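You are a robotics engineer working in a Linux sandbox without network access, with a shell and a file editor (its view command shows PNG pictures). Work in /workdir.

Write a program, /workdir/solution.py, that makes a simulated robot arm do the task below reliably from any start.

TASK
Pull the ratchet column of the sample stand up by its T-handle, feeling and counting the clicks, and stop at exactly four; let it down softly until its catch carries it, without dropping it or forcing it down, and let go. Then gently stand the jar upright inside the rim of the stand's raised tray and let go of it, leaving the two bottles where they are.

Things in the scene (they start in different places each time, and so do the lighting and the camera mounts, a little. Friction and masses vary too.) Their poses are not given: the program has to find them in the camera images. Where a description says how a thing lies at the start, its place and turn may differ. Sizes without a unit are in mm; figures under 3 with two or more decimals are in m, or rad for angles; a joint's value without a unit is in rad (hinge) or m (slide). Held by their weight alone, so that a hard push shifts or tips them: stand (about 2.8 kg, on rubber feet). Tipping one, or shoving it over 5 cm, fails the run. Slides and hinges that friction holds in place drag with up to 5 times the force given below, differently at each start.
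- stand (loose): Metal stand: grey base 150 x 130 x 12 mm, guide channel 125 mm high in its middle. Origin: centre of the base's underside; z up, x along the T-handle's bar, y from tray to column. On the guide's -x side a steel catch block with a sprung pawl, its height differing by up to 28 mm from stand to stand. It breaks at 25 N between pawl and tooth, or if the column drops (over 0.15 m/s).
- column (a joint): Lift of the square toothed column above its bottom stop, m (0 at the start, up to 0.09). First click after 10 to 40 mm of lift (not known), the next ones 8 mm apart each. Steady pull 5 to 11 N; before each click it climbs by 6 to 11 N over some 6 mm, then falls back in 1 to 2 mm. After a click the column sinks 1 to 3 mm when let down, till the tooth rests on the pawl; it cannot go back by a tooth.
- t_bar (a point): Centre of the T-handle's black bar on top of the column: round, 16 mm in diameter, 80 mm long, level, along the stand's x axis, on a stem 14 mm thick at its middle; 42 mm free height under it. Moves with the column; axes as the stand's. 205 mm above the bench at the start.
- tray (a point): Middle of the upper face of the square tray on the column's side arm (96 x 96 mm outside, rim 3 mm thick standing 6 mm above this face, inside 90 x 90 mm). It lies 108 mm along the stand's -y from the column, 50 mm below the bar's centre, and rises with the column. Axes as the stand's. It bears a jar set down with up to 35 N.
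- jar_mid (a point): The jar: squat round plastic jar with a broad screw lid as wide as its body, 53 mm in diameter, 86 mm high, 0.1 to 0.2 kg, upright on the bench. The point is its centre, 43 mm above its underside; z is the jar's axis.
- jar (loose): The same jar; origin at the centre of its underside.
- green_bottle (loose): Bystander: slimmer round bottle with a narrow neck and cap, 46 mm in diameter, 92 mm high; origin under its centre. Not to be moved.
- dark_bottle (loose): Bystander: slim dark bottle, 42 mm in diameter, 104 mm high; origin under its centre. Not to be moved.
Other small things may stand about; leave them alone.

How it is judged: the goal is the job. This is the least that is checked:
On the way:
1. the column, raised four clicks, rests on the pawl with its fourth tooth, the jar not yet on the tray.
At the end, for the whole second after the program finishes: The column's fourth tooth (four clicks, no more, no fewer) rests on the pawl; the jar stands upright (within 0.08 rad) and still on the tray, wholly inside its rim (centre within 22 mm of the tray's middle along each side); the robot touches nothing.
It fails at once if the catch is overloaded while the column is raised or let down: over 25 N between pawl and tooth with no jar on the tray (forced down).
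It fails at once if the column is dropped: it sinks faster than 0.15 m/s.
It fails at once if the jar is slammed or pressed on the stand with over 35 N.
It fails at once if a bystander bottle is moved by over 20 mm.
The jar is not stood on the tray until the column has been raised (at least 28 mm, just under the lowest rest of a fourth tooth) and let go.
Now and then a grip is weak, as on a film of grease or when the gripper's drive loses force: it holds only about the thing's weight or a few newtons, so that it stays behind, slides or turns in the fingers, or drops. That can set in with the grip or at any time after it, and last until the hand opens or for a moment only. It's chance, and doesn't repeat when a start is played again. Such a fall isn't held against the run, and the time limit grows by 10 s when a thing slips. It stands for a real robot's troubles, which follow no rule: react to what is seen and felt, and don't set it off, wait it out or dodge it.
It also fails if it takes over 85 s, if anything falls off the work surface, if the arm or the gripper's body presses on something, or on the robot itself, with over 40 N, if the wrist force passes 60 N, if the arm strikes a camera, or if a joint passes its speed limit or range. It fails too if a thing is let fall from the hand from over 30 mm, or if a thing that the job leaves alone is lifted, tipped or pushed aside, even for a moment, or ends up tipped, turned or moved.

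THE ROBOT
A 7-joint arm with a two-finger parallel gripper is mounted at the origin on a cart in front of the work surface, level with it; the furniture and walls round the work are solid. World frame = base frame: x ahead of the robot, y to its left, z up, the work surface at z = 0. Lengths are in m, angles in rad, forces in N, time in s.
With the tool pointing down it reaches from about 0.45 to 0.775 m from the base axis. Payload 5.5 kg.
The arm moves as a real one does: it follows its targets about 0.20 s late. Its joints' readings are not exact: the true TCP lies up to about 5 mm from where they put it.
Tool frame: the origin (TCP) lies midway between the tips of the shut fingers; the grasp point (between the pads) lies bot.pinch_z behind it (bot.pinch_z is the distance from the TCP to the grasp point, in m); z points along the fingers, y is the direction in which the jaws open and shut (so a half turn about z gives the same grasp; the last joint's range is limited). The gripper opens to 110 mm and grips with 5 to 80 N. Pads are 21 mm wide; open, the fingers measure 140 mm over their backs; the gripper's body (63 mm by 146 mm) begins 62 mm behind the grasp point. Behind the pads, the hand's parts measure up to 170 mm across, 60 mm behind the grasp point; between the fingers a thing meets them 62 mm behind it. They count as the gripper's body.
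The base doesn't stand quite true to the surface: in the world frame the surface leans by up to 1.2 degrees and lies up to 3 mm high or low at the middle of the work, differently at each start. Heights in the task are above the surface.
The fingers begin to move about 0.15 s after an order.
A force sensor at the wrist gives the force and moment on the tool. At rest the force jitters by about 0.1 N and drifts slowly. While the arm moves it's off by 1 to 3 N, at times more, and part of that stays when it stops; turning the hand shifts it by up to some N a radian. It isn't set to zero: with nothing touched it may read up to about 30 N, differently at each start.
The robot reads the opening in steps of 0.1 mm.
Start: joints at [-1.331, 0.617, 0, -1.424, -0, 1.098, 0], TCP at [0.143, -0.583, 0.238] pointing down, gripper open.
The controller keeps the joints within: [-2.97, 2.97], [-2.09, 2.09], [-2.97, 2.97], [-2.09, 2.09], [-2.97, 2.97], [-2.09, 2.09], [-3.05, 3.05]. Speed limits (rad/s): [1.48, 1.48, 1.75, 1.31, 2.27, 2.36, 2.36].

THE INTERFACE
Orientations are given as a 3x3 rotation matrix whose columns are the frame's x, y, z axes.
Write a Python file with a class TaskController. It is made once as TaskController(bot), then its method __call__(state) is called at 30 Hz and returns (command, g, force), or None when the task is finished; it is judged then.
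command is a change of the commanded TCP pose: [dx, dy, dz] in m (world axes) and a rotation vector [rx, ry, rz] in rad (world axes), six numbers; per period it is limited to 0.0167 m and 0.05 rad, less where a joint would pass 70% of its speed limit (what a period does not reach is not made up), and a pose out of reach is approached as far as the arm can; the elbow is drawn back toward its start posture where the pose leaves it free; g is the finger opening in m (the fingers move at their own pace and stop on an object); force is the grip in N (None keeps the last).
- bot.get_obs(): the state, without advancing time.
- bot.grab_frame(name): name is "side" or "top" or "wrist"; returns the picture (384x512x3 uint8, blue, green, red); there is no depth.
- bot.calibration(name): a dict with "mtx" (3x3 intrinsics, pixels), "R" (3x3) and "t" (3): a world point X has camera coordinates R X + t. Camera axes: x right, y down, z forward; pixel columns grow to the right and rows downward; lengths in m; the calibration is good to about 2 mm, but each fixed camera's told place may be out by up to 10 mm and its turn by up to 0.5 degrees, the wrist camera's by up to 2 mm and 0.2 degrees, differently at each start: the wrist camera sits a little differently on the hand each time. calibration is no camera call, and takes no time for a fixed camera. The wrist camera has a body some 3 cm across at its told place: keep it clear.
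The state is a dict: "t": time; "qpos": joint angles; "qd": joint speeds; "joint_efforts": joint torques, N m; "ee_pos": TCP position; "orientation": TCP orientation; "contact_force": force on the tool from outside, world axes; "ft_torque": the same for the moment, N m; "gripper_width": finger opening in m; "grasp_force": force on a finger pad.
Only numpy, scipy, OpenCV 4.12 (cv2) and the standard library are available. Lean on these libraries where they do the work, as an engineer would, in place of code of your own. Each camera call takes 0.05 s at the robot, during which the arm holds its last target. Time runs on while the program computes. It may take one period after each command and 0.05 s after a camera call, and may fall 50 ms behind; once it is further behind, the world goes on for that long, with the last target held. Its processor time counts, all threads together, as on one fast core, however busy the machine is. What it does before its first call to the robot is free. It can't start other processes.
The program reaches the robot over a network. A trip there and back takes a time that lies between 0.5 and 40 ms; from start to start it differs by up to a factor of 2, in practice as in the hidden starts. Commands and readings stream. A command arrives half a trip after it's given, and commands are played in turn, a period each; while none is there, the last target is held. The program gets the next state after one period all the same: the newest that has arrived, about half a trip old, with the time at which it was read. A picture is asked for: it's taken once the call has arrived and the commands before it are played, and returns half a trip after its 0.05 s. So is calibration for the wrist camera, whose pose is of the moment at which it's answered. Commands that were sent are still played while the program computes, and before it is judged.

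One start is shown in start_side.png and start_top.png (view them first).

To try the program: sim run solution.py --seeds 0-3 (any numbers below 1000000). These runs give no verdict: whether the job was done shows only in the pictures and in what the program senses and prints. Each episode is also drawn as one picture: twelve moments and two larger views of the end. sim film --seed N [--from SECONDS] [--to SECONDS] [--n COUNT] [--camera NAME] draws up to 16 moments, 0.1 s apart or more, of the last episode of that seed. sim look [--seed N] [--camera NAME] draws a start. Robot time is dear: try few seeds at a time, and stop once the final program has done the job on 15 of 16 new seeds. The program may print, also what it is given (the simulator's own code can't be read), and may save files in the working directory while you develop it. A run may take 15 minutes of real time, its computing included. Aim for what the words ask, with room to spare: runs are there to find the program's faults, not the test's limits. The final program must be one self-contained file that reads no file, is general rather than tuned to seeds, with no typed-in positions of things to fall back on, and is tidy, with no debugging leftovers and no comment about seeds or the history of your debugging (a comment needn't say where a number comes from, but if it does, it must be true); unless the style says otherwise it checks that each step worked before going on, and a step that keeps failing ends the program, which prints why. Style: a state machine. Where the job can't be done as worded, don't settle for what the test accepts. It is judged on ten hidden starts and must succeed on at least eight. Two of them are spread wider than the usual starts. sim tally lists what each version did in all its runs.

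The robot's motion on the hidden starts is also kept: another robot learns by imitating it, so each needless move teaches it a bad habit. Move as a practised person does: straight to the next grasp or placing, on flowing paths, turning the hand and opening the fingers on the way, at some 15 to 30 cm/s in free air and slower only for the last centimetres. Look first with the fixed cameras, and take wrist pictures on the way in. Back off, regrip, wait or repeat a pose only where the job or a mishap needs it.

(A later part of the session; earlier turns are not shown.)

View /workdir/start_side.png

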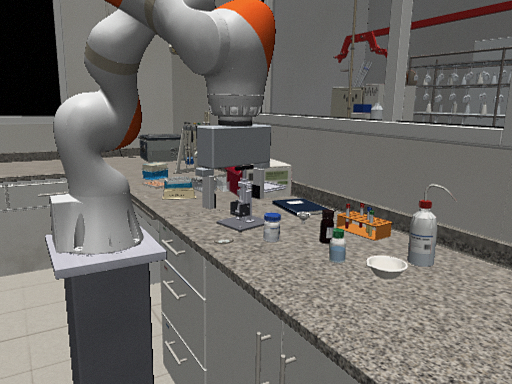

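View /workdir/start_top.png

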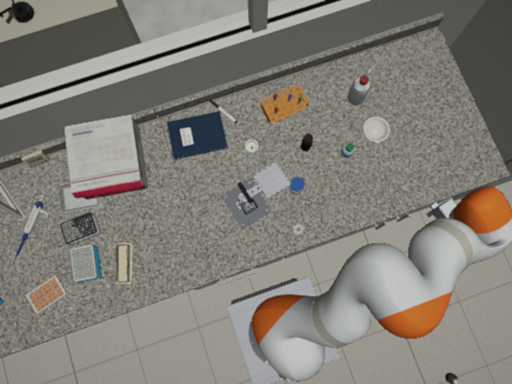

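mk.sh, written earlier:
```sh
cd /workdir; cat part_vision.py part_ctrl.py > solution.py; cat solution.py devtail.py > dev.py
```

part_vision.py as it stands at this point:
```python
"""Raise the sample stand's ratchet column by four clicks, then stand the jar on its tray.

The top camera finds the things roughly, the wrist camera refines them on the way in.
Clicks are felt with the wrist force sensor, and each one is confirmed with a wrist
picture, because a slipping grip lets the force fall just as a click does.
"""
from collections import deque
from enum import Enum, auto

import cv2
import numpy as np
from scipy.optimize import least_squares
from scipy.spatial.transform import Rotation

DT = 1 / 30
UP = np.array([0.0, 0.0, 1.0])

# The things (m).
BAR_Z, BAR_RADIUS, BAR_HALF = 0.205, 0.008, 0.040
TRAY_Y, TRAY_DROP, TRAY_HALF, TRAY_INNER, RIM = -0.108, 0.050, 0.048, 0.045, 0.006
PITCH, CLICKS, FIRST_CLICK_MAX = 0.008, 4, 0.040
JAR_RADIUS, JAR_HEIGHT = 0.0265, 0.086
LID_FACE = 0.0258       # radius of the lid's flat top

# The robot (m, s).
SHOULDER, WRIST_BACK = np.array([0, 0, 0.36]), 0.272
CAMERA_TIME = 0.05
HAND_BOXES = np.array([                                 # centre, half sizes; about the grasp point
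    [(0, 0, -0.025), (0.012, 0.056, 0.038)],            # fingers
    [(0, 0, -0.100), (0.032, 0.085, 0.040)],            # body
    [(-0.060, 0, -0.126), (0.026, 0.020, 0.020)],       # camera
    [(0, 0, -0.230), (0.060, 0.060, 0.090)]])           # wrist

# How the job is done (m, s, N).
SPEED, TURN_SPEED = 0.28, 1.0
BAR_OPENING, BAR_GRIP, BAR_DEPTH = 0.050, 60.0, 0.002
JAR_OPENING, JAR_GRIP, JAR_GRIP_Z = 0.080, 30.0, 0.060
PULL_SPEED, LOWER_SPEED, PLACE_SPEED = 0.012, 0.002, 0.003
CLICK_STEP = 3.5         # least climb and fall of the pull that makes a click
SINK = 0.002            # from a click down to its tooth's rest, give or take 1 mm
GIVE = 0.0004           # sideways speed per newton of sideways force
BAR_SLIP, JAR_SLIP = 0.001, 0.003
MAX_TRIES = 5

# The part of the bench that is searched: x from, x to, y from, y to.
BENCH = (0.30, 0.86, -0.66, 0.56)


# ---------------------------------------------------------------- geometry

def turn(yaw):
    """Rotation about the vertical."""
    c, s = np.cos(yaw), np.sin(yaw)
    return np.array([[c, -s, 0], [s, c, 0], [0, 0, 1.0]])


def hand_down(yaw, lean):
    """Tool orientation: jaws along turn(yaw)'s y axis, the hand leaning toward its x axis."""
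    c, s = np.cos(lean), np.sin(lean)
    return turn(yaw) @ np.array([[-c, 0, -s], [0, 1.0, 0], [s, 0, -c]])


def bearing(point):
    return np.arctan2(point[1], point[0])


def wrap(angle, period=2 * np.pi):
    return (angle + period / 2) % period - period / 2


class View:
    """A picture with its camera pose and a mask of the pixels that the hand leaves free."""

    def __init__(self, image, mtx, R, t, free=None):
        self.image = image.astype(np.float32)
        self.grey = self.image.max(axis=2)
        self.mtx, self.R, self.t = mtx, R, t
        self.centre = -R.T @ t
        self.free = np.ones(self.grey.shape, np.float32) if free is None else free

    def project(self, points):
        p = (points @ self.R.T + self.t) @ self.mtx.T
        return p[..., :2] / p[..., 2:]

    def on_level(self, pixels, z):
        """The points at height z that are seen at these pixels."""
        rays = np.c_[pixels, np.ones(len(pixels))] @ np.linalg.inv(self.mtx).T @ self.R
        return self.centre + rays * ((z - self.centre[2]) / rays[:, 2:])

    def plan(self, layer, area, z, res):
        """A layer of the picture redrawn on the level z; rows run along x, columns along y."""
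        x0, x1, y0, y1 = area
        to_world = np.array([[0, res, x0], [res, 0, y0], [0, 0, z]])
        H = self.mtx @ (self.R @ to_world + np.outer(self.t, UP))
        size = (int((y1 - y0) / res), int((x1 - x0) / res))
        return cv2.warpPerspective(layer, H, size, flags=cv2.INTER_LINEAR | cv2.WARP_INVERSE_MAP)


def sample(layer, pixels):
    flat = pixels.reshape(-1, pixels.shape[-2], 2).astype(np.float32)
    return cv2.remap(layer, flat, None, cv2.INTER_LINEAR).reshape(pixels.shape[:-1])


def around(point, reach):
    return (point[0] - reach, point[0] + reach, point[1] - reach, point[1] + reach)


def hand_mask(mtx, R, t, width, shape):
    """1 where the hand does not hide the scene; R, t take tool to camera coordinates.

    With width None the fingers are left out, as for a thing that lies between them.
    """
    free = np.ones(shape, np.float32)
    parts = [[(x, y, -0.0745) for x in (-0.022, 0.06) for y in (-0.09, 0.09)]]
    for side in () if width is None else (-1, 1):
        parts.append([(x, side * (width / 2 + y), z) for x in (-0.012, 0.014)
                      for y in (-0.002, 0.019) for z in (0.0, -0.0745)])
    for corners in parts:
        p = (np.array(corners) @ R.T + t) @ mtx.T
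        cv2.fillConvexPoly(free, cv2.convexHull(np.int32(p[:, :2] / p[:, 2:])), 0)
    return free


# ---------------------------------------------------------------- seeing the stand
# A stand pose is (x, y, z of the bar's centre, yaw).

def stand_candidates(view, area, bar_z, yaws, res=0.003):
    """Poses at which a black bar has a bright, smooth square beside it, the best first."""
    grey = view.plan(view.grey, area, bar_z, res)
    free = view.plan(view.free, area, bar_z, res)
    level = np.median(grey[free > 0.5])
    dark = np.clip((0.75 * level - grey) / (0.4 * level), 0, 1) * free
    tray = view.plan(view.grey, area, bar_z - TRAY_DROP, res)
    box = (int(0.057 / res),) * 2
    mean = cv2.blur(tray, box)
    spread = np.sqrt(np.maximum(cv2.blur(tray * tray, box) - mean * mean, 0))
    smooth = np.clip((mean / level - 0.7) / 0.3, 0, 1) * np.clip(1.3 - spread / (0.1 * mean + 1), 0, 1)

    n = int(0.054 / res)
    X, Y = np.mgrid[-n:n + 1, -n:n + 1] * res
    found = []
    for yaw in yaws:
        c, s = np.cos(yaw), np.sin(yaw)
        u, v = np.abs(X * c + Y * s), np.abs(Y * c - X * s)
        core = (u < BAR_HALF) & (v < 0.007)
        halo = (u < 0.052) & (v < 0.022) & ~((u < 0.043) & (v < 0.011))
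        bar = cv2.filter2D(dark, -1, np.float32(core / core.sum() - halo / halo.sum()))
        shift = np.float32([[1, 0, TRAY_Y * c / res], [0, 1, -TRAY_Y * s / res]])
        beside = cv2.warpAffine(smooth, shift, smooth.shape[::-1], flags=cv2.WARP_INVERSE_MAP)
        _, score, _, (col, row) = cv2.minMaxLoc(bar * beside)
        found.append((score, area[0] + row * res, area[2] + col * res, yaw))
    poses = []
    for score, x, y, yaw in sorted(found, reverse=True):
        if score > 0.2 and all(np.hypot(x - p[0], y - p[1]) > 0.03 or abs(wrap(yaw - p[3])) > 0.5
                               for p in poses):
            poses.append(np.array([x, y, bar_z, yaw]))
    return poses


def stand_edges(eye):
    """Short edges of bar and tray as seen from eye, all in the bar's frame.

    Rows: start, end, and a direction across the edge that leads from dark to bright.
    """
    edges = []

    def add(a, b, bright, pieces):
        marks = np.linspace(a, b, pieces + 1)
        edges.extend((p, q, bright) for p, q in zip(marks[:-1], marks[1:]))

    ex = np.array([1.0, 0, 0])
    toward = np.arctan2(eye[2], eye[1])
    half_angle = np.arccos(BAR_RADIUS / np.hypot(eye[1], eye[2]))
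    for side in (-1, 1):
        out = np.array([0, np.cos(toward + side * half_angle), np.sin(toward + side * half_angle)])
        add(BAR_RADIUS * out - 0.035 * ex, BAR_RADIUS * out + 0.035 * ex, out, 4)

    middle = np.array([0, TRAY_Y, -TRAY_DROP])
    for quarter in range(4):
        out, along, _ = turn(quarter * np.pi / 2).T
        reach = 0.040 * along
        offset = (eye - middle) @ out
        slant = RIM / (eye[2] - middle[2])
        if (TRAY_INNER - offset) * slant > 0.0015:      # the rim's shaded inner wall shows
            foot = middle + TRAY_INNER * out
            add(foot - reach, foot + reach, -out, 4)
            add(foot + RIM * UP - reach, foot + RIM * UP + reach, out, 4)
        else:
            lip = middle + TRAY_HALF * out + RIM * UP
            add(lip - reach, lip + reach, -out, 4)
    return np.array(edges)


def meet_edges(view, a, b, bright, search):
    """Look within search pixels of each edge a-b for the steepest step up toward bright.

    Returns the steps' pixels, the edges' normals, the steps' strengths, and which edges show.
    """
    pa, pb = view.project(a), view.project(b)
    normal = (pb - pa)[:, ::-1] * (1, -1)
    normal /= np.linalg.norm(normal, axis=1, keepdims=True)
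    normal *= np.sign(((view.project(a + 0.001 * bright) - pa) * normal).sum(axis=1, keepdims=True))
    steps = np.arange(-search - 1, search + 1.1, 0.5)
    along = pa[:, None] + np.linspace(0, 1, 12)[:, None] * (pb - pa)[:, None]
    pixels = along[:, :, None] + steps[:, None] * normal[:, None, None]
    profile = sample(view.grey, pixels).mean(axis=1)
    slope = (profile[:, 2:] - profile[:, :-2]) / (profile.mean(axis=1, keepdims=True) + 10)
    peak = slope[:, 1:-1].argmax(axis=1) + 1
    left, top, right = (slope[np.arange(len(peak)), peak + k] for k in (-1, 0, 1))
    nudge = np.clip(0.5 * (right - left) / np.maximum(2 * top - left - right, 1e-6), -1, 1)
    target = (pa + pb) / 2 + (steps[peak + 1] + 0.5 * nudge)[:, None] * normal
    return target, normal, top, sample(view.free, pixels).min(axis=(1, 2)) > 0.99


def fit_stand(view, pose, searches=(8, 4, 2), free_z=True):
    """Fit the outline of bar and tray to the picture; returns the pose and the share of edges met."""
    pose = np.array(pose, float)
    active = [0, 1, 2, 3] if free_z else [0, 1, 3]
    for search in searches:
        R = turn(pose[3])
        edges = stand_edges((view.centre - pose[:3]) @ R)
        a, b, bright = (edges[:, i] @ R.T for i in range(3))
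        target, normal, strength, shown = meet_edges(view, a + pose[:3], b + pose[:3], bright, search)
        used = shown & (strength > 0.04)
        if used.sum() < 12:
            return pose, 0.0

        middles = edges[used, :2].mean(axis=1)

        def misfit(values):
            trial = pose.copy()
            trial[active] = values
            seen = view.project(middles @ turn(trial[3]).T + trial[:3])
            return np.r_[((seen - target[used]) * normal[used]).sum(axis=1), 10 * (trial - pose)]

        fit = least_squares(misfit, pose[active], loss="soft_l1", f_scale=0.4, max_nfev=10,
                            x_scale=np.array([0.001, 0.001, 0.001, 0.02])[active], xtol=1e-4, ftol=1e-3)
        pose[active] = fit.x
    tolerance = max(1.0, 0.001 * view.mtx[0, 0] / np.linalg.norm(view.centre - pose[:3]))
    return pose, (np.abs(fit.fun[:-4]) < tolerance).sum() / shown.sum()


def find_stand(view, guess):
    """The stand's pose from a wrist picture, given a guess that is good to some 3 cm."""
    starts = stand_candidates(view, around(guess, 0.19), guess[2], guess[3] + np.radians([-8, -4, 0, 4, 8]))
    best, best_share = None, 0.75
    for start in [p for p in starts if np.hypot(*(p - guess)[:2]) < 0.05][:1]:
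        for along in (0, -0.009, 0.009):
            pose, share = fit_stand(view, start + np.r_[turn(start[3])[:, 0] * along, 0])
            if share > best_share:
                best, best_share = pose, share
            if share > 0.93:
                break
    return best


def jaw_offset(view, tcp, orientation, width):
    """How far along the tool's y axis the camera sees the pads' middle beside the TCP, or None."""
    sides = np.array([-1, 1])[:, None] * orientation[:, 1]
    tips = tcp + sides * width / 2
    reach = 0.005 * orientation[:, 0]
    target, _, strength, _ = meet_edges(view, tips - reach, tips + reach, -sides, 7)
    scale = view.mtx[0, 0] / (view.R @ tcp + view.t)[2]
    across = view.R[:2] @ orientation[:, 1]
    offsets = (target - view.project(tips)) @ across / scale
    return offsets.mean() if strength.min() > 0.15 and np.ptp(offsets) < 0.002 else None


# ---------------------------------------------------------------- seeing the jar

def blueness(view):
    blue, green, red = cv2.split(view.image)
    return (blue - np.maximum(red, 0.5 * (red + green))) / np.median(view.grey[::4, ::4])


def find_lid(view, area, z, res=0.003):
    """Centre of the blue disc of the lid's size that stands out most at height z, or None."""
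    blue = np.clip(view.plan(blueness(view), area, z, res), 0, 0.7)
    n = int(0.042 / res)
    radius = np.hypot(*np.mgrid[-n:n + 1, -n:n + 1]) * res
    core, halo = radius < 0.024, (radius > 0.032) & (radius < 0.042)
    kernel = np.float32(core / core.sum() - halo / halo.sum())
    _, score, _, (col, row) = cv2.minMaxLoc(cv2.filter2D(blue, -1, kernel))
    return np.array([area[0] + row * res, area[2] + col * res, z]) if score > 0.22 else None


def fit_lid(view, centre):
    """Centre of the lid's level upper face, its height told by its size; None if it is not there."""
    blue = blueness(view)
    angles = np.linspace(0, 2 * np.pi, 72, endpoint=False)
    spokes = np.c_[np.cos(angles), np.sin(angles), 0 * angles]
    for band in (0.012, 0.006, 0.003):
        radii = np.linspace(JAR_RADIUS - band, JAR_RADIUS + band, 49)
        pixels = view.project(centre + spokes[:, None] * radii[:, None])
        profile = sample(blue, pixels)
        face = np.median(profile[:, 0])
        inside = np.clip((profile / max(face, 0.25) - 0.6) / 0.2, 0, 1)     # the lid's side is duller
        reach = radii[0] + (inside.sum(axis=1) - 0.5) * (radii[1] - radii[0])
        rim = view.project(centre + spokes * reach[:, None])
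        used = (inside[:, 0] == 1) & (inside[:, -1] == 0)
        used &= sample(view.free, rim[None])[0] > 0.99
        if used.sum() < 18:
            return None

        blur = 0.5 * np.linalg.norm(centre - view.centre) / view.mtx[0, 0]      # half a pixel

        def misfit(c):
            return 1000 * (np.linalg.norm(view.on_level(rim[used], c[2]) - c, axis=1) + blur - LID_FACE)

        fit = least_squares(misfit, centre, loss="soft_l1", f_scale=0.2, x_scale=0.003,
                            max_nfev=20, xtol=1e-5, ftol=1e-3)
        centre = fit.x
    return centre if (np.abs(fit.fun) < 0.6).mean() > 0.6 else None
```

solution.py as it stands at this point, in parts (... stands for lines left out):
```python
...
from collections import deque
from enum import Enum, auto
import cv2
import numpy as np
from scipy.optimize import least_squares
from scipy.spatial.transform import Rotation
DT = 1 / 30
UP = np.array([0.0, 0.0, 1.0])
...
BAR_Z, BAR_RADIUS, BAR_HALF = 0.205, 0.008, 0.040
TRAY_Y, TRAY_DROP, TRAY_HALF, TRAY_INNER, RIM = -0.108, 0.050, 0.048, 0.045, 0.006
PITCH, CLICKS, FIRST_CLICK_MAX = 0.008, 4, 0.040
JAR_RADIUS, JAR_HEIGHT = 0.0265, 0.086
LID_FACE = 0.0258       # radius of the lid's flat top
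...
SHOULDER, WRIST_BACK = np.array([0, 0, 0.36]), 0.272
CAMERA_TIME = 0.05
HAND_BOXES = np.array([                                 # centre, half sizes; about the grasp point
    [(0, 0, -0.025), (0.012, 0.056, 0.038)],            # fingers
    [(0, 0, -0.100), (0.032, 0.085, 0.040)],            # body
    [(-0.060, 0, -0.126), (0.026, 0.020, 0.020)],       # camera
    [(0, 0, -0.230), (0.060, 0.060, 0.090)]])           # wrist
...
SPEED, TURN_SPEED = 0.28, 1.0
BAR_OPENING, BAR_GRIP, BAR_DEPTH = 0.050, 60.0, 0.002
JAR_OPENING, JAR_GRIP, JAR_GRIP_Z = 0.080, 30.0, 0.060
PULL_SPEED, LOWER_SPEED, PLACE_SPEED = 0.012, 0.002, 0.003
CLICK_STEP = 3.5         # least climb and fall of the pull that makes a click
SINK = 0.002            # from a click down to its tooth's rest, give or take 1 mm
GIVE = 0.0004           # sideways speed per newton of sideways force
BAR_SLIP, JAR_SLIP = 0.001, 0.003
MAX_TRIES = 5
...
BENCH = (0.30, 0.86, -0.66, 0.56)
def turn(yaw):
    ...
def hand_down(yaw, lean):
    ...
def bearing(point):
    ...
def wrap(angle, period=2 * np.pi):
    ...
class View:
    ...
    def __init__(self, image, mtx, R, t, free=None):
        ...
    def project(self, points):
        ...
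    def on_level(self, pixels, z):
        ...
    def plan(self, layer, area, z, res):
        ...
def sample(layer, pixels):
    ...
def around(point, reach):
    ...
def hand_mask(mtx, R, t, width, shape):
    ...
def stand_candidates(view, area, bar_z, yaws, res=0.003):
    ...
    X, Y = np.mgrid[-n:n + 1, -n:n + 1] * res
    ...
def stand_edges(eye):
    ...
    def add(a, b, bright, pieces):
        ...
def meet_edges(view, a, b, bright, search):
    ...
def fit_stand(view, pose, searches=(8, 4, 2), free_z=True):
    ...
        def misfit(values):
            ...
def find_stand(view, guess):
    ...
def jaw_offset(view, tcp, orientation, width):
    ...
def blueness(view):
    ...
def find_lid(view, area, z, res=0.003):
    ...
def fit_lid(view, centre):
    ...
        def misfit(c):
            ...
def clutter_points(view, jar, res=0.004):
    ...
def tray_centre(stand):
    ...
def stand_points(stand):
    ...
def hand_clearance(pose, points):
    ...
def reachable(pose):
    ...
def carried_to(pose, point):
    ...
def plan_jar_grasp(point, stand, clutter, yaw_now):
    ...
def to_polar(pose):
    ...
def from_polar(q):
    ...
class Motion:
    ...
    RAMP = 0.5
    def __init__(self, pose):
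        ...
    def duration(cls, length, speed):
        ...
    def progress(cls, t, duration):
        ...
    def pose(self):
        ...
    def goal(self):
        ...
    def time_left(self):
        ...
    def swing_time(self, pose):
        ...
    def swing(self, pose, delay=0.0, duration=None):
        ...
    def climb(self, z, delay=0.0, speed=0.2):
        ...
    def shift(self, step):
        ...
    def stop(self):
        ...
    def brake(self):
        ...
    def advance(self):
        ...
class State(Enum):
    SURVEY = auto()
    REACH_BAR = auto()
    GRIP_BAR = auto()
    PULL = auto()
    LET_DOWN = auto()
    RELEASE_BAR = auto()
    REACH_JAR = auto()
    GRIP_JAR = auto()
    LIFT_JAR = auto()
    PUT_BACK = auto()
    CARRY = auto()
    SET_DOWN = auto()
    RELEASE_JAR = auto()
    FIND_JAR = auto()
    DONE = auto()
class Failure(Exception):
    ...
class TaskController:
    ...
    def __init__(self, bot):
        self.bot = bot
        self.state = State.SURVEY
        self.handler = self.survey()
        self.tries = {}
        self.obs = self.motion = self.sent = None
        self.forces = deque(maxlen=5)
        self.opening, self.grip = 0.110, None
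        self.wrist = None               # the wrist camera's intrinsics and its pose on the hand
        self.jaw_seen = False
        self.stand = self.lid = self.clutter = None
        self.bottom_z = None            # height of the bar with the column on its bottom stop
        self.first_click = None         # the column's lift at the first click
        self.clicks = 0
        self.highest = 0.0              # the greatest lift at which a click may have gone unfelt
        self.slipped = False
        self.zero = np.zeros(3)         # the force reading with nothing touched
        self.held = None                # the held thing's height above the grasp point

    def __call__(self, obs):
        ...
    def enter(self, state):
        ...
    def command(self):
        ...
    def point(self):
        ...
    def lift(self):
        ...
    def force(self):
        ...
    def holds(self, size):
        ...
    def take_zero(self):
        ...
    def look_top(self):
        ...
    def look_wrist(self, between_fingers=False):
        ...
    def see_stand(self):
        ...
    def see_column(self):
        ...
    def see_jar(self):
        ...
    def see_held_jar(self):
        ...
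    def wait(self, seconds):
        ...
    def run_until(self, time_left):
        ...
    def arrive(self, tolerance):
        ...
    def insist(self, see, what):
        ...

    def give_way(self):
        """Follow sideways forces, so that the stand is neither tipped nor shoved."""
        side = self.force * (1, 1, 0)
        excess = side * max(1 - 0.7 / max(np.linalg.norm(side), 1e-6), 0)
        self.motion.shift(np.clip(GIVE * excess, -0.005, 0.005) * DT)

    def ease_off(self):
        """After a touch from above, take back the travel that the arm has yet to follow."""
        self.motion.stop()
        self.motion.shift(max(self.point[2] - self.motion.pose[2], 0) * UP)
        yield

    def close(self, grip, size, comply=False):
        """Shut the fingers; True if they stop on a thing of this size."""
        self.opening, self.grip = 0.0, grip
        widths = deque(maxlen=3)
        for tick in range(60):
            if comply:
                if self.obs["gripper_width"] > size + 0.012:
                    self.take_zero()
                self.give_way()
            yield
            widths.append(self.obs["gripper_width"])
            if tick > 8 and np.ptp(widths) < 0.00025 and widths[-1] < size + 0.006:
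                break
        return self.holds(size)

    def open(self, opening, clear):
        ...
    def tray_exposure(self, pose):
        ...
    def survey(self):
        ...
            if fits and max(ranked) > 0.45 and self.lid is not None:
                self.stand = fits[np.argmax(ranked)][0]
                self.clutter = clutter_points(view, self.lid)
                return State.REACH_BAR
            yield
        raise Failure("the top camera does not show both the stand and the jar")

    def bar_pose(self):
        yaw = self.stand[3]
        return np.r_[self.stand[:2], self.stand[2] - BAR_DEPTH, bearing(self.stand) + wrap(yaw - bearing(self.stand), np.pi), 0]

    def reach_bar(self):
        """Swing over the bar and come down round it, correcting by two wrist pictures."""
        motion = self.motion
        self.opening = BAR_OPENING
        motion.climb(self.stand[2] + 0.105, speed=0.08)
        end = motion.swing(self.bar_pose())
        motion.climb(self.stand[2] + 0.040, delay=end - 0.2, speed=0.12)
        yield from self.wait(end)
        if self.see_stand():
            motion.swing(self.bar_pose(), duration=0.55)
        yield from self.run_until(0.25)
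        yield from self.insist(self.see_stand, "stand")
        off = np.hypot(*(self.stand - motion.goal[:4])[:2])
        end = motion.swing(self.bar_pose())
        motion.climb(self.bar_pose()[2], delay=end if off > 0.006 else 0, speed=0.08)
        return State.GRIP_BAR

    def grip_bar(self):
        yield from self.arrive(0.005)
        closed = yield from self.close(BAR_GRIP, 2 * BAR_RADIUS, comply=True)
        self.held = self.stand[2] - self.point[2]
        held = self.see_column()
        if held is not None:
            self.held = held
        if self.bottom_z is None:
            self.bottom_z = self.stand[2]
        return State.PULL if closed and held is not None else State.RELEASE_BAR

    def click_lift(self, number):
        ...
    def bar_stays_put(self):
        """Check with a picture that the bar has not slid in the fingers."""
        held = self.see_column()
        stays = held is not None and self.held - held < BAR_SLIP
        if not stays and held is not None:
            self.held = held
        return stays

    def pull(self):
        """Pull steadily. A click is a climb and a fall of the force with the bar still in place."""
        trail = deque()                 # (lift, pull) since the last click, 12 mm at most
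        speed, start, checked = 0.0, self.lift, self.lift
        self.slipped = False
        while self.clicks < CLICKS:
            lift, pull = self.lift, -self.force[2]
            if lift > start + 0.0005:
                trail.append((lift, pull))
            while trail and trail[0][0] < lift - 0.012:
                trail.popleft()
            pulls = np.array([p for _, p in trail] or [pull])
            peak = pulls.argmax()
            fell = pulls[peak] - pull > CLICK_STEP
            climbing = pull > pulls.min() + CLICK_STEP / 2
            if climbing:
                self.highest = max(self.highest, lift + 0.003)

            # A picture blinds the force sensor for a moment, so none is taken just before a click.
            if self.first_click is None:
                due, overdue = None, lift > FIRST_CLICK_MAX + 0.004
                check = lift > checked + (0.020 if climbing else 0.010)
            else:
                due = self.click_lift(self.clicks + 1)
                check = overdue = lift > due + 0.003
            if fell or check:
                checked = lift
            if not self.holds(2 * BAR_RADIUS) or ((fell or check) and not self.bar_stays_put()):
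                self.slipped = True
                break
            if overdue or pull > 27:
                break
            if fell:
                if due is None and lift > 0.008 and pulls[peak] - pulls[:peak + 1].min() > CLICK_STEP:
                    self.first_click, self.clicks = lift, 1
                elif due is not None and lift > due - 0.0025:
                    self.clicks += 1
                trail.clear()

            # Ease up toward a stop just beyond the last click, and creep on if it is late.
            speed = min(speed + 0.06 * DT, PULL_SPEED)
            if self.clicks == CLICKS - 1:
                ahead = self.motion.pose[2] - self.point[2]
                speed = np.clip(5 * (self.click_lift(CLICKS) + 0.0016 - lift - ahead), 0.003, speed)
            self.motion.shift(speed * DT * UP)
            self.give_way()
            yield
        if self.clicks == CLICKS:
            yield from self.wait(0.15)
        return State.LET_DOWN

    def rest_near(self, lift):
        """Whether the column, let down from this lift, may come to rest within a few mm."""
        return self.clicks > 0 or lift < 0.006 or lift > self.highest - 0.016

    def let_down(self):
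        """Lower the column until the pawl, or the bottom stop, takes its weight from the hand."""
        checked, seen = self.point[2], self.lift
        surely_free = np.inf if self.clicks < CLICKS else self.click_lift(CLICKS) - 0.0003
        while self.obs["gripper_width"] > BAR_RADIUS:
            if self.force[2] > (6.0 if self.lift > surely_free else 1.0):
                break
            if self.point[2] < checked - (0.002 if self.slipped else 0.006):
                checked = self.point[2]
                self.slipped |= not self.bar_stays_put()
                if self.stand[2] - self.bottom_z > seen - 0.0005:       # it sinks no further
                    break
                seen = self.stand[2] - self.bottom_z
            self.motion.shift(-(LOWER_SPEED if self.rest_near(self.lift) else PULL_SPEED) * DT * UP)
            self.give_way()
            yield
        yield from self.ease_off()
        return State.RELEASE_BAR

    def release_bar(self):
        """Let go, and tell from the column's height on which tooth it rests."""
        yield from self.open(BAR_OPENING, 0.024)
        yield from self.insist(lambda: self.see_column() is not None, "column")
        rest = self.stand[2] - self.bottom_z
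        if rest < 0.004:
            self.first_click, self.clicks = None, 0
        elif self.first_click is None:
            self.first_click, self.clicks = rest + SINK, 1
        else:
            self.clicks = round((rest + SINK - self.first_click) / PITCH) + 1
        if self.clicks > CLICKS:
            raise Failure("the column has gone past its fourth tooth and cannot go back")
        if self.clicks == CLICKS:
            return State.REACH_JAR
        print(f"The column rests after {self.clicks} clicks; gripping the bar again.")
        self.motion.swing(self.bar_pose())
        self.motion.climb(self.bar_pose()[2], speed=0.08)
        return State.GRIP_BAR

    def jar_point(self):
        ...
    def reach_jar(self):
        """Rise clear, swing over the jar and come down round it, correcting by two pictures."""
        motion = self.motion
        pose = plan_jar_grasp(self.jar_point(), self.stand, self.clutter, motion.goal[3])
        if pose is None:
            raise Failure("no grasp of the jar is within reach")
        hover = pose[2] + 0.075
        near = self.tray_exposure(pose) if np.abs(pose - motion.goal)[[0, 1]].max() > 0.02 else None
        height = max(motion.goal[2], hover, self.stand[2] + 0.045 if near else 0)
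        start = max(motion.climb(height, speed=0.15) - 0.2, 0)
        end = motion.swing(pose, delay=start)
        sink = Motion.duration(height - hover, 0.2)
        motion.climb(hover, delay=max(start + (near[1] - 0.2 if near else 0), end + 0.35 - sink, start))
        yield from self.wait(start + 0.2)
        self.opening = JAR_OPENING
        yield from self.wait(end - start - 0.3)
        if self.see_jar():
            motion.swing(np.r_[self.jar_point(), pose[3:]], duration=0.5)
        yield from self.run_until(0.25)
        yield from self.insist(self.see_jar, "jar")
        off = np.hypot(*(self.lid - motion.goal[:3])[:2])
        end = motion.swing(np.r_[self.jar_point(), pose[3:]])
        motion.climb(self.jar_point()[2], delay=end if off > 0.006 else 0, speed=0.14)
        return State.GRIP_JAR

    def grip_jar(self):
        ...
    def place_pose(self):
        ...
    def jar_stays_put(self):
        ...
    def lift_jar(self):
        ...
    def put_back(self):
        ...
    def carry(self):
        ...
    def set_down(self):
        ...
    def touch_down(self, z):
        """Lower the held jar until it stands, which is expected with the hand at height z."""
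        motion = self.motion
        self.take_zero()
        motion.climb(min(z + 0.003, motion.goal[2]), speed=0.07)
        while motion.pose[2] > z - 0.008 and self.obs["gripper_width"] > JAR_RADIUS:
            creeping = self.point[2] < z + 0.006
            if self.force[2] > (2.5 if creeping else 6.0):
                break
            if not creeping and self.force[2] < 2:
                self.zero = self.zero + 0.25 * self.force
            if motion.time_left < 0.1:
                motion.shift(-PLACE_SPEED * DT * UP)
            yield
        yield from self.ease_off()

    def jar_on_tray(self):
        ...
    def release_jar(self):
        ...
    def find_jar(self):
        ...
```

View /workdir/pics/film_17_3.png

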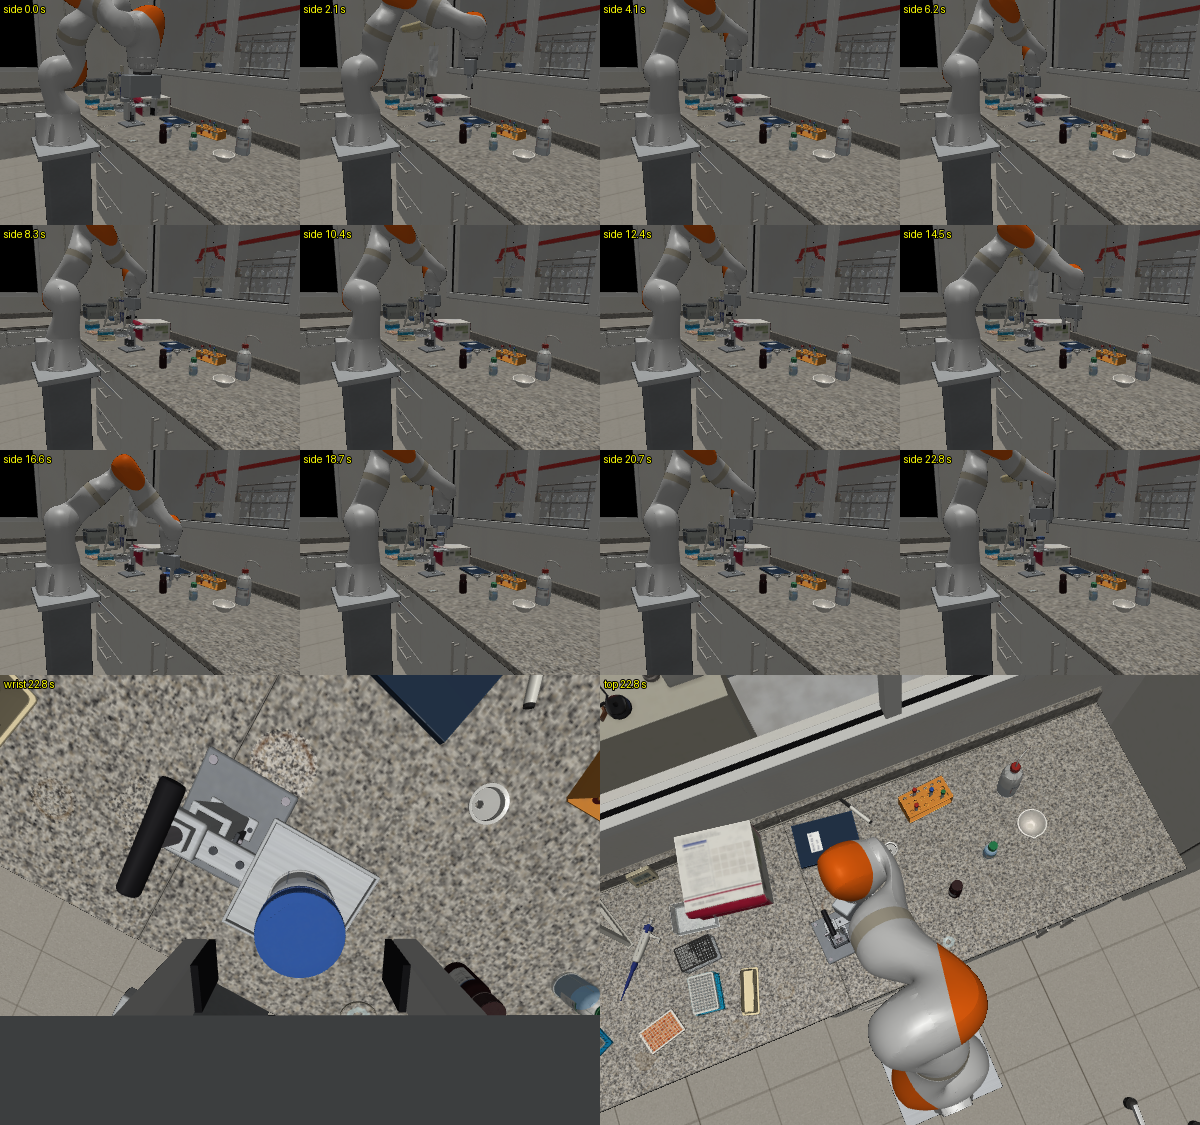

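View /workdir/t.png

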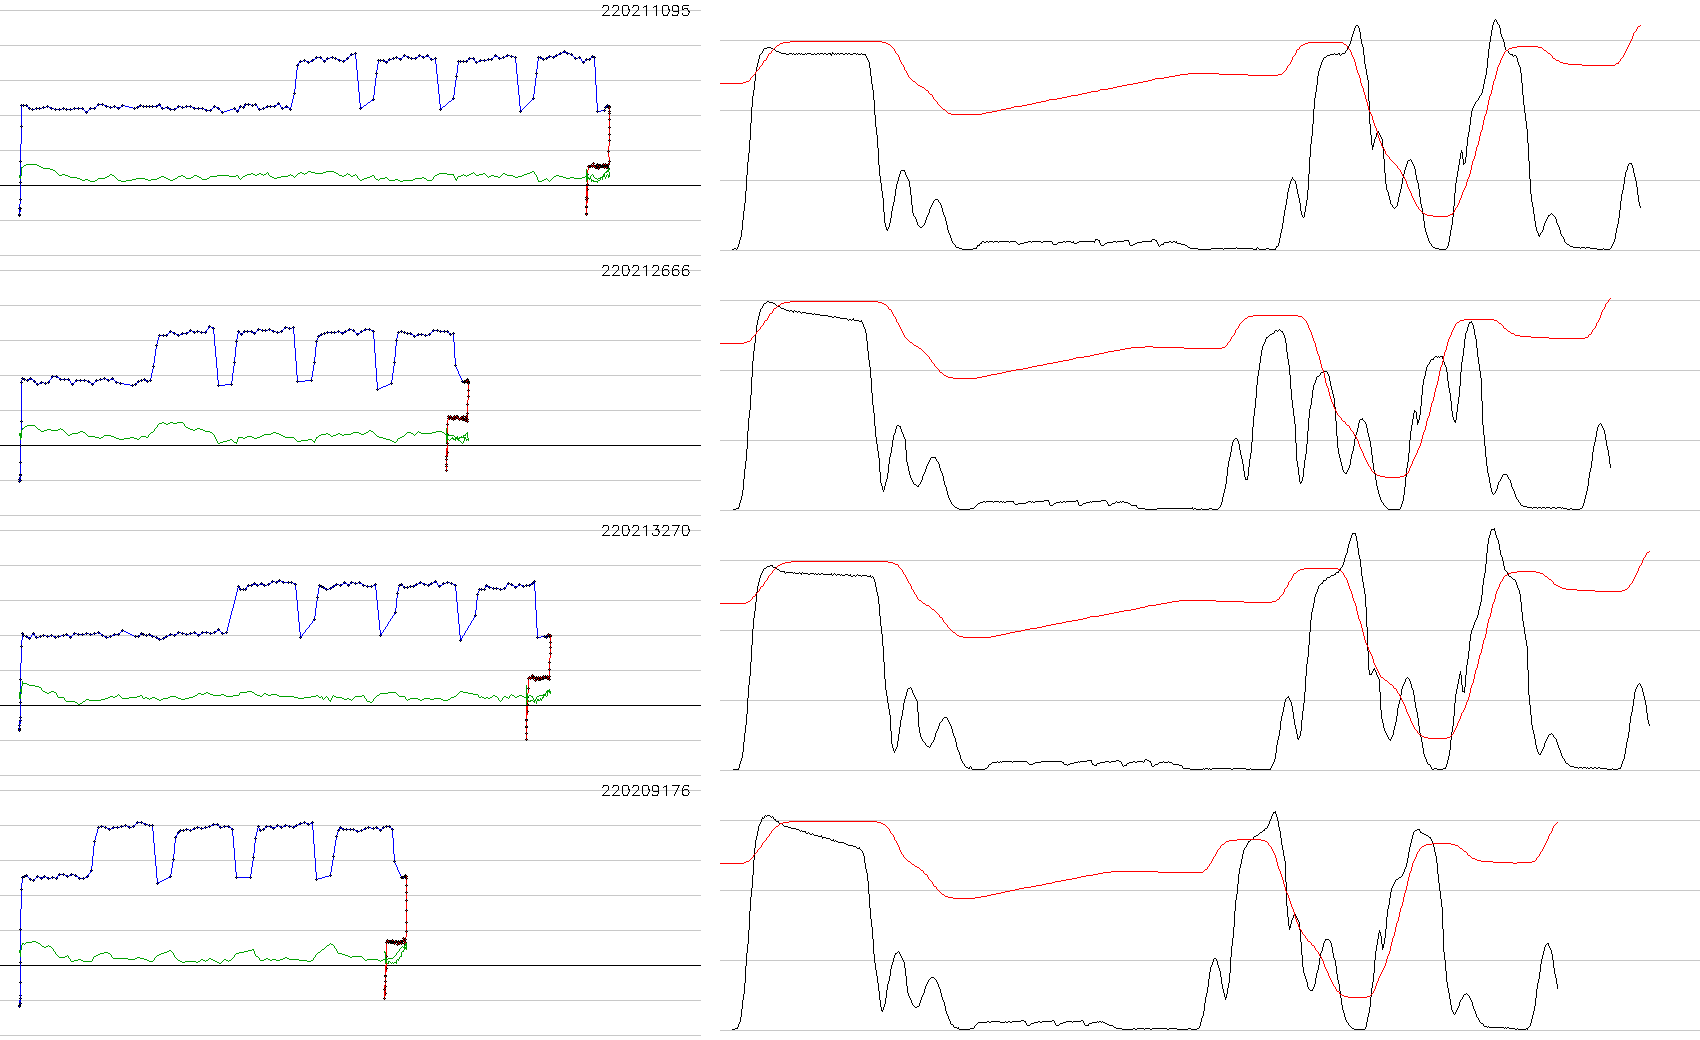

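```bash
cd /workdir; python3 - <<'E'
s=open('part_vision.py').read()
s=s.replace("SPEED, TURN_SPEED = 0.28, 1.0","SPEED, TURN_SPEED = 0.27, 1.0").replace("0.050, 60.0, 0.002","0.050, 60.0, 0.004")
open('part_vision.py','w').write(s)
s=open('part_ctrl.py').read()
def rep(a,b):
    global s
    assert s.count(a)==1,(a,s.count(a)); s=s.replace(a,b)
def span(a,b,new):
    global s
    i=s.index(a);j=s.index(b,i);s=s[:i]+new+s[j:]
rep("        self.highest = 0.0              # the greatest lift at which a click may have gone unfelt\n","        self.climbed = False            # whether the pull has climbed toward a click\n")
span("    def ease_off(self):","    def close(",'''    def halt(self):
        """Stop rising or sinking here, taking back the travel that the arm has yet to follow."""
        self.motion.stop()
        self.motion.shift((self.point[2] - self.motion.pose[2]) * UP)
        yield

    def come_down(self, see, target, what, speed):
        """From above a thing, come down round it, correcting the aim by two wrist pictures."""
        motion = self.motion
        yield from self.insist(see, what)
        off = np.hypot(*(target() - motion.goal)[:2])
        motion.swing(target(), duration=0.4 + 6 * off)
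        motion.climb(target()[2], delay=8 * off, speed=speed)
        yield from self.run_until(0.55)
        if see():
            motion.swing(target(), duration=0.35)
            motion.climb(target()[2], delay=0.2)

''')
s=s.replace("self.ease_off()","self.halt()")
span("    def bar_pose(self):","    def grip_bar",'''    def bar_pose(self):
        x, y, z, yaw = self.stand
        outward = bearing(self.stand)
        return np.array([x, y, z - BAR_DEPTH, outward + wrap(yaw - outward, np.pi), 0])

    def reach_bar(self):
        """Swing over the bar and come down round it."""
        motion = self.motion
        self.opening = BAR_OPENING
        motion.climb(self.stand[2] + 0.105, speed=0.08)
        end = motion.swing(self.bar_pose())
        motion.climb(self.stand[2] + 0.045, delay=end - 0.5, speed=0.12)
        yield from self.wait(end)
        yield from self.come_down(self.see_stand, self.bar_pose, "stand", 0.09)
        return State.GRIP_BAR

''')
span("    def pull(self):","    def release_bar",'''    def pull(self):
        """Pull steadily. A click is a climb and a fall of the force with the bar still in place."""
        trail = deque()                 # (lift, pull) since the last click, over 12 mm at most
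        speed, start, checked = 0.0, self.lift, self.lift
        self.slipped = self.climbed = False
        while self.clicks < CLICKS:
            lift, pull = self.lift, -self.force[2]
            trail.append((lift, pull))
            while len(trail) > 1 and not max(start + 0.0005, lift - 0.012) < trail[0][0]:
                trail.popleft()
            lifts, pulls = np.array(trail).T
            peak = pulls.argmax()
            before_climb = lifts[:peak][pulls[:peak] < pulls[peak] - CLICK_STEP]
            climbing = len(before_climb) > 0
            fell = pull < pulls[peak] - CLICK_STEP
            self.climbed |= climbing

            # No force is read while a picture is taken, so none is taken just before a click.
            if fell or lift > (max(checked, before_climb[-1]) + 0.008 if climbing else checked + 0.005):
                checked = lift
                self.slipped = not self.bar_stays_put()
            self.slipped |= not self.holds(2 * BAR_RADIUS)
            due = FIRST_CLICK_MAX if self.clicks == 0 else self.click_lift(self.clicks + 1)
            if self.slipped or lift > due + 0.0035 or pull > 27:
                yield from self.halt()
                return State.LET_DOWN
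            if fell:
                trail.clear()
                if self.clicks == 0 and climbing and lift > 0.008:
                    self.first_click, self.clicks = lift, 1
                elif self.clicks > 0 and lift > due - 0.0025:
                    self.clicks += 1

            # Ease up toward a stop just beyond the last click, and creep on if it is late.
            speed = min(speed + 0.06 * DT, PULL_SPEED)
            if self.clicks >= CLICKS - 1:
                to_go = self.click_lift(CLICKS) + 0.0016 - lift - (self.motion.pose[2] - self.point[2])
                speed = np.clip(5 * to_go, 0.003, speed)
            self.motion.shift(speed * DT * UP)
            self.give_way()
            yield
        yield from self.wait(0.1)
        return State.LET_DOWN

    def let_down(self):
        """Lower the column until the pawl, or the bottom stop, takes its weight from the hand."""
        checked, seen, top = self.point[2], self.lift, self.lift
        hanging = self.click_lift(CLICKS) - 0.0003 if self.clicks == CLICKS else np.inf
        while self.obs["gripper_width"] > BAR_RADIUS:
            push, rise = self.force[2], self.forces[-1][2] - self.forces[0][2]
            if push > 6 or (push > 1 and rise > 2 and self.lift < hanging):
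                break
            rest_near = self.clicks > 0 or self.lift < 0.006 or (self.climbed and self.lift > top - 0.009)
            if self.point[2] < checked - (0.002 if self.slipped and rest_near else 0.006):
                checked = self.point[2]
                self.slipped |= not self.bar_stays_put()
                if self.stand[2] - self.bottom_z > seen - 0.0005:       # it sinks no further
                    break
                seen = self.stand[2] - self.bottom_z
            self.motion.shift(-(LOWER_SPEED if rest_near else PULL_SPEED) * DT * UP)
            self.give_way()
            yield
        yield from self.halt()
        return State.RELEASE_BAR

''')
rep("speed=0.15) - 0.2, 0)","speed=0.15) - 0.45, 0)")
rep("Rise clear, swing over the jar and come down round it, correcting by two pictures.","Rise clear, swing over the jar and come down round it.")
rep("(near[1] - 0.2 if near else 0), end + 0.35 - sink, start))","(near[1] - 0.3 if near else 0), end + 0.45 - sink, start))")
span("        yield from self.wait(start + 0.2)","        return State.GRIP_JAR",'''        yield from self.wait(start + 0.25)
        self.opening = JAR_OPENING
        yield from self.wait(end - start - 0.25)
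        yield from self.run_until(0.55)
        yield from self.come_down(self.see_jar, lambda: np.r_[self.jar_point(), pose[3:]], "jar", 0.13)
''')
open('part_ctrl.py','w').write(s)
E
sh mk.sh; sim run dev.py --seeds 4-11 | grep -v drawn
```

```text
seed 4: ran (27.45 s, 0.19 s of it while the program computed)
  peaks (forces smoothed over 0.04 s; joint_speed as a share of its limit): {'wrist_N': 17.79, 'joint_speed': 0.29}
  printed:
    rest 50.7 first 0.02836918001534522 n 4
    jar off [ 0.1  0.  86. ] pose [0.55 0.11 0.33 0.72 0.  ]
    220328554 REACH_BAR@0.0 GRIP_BAR@5.3 PULL@6.2 LET_DOWN@12.0 RELEASE_BAR@13.5 REACH_JAR@13.8 GRIP_JAR@17.9 LIFT_JAR@18.9 CARRY@19.4 SET_DOWN@22.0 RELEASE_JAR@24.8 DONE@26.0
    {'down': np.float64(4.4), 'set': np.float64(6.6)}
seed 5: ran (22.23 s, 0.15 s of it while the program computed)
  peaks (forces smoothed over 0.04 s; joint_speed as a share of its limit): {'wrist_N': 17.46, 'joint_speed': 0.41}
  printed:
    rest 34.5 first 0.01277172570809737 n 4
    jar off [-0.6 -0.6 86.7] pose [ 0.59 -0.09  0.31  1.06  0.  ]
    220320359 REACH_BAR@0.0 GRIP_BAR@4.5 PULL@5.5 LET_DOWN@9.6 RELEASE_BAR@11.2 REACH_JAR@11.4 GRIP_JAR@14.5 LIFT_JAR@15.5 CARRY@16.0 SET_DOWN@17.6 RELEASE_JAR@19.7 DONE@20.9
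    {'down': np.float64(3.9), 'set': np.float64(6.8)}
seed 6: ran (26.87 s, 0.23 s of it while the program computed)
  peaks (forces smoothed over 0.04 s; joint_speed as a share of its limit): {'wrist_N': 17.13, 'joint_speed': 0.34}
  printed:
    rest 60.6 first 0.03871379984250761 n 4
    jar off [ 0.2 -0.7 86.6] pose [0.42 0.06 0.35 0.85 0.  ]
    220324935 REACH_BAR@0.0 GRIP_BAR@4.7 PULL@5.7 LET_DOWN@12.2 RELEASE_BAR@13.7 REACH_JAR@13.9 GRIP_JAR@18.0 LIFT_JAR@19.0 CARRY@19.5 SET_DOWN@22.1 RELEASE_JAR@24.3 DONE@25.4
    {'down': np.float64(4.5), 'set': np.float64(7.6)}
seed 7: ran (23.06 s, 0.2 s of it while the program computed)
  peaks (forces smoothed over 0.04 s; joint_speed as a share of its limit): {'wrist_N': 18.48, 'joint_speed': 0.29}
  printed:
    rest 41.9 first 0.01961425037194625 n 4
    jar off [-0.1 -0.1 87. ] pose [0.52 0.04 0.33 0.25 0.  ]
    220318646 REACH_BAR@0.0 GRIP_BAR@4.8 PULL@5.9 LET_DOWN@10.6 RELEASE_BAR@12.2 REACH_JAR@12.4 GRIP_JAR@15.3 LIFT_JAR@16.3 CARRY@16.9 SET_DOWN@18.5 RELEASE_JAR@20.4 DONE@21.6
    {'down': np.float64(4.6), 'set': np.float64(7.3)}
seed 8: ran (27.88 s, 0.12 s of it while the program computed)
  peaks (forces smoothed over 0.04 s; joint_speed as a share of its limit): {'wrist_N': 20.0, 'joint_speed': 0.31}
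  printed:
    rest 58.0 first 0.03562443276463212 n 4
    jar off [ 0.2 -0.3 85.5] pose [0.51 0.08 0.34 1.2  0.  ]
    220352226 REACH_BAR@0.0 GRIP_BAR@4.9 PULL@5.9 LET_DOWN@12.2 RELEASE_BAR@13.8 REACH_JAR@14.0 GRIP_JAR@18.3 LIFT_JAR@19.3 CARRY@19.8 SET_DOWN@22.6 RELEASE_JAR@25.3 DONE@26.5
    {'down': np.float64(4.5), 'set': np.float64(7.8)}
seed 9: ran (24.05 s, 0.19 s of it while the program computed)
  peaks (forces smoothed over 0.04 s; joint_speed as a share of its limit): {'wrist_N': 16.84, 'joint_speed': 0.49}
  printed:
    rest 53.5 first 0.03106089582407029 n 4
    jar off [-0.1 -0.3 85.5] pose [ 0.49 -0.06  0.33  0.6   0.  ]
    220350213 REACH_BAR@0.0 GRIP_BAR@4.4 PULL@5.4 LET_DOWN@11.1 RELEASE_BAR@12.6 REACH_JAR@12.8 GRIP_JAR@15.8 LIFT_JAR@16.7 CARRY@17.3 SET_DOWN@19.1 RELEASE_JAR@21.4 DONE@22.6
    {'down': np.float64(5.2), 'set': np.float64(6.0)}
seed 10: ran (23.62 s, 0.14 s of it while the program computed)
  peaks (forces smoothed over 0.04 s; joint_speed as a share of its limit): {'wrist_N': 18.02, 'joint_speed': 0.53}
  printed:
    rest 47.8 first 0.02530211476457367 n 4
    jar off [-0.1 -0.5 86. ] pose [ 0.47 -0.12  0.33 -0.42  0.  ]
    220355019 REACH_BAR@0.0 GRIP_BAR@4.2 PULL@5.2 LET_DOWN@10.4 RELEASE_BAR@11.9 REACH_JAR@12.2 GRIP_JAR@15.2 LIFT_JAR@16.3 CARRY@16.8 SET_DOWN@18.8 RELEASE_JAR@21.0 DONE@22.2
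    {'down': np.float64(4.8), 'set': np.float64(6.4)}
seed 11: ran (23.73 s, 0.14 s of it while the program computed)
  peaks (forces smoothed over 0.04 s; joint_speed as a share of its limit): {'wrist_N': 19.65, 'joint_speed': 0.29}
  printed:
    rest 37.8 first 0.015524178574260639 n 4
    jar off [-0.2  1.3 86.5] pose [ 0.55 -0.07  0.32  0.22  0.  ]
    220359929 REACH_BAR@0.0 GRIP_BAR@4.6 PULL@5.6 LET_DOWN@9.9 RELEASE_BAR@11.6 REACH_JAR@11.8 GRIP_JAR@15.1 LIFT_JAR@16.1 CARRY@16.6 SET_DOWN@18.3 RELEASE_JAR@21.1 DONE@22.3
    {'down': np.float64(4.3), 'set': np.float64(6.4)}
8 run
```

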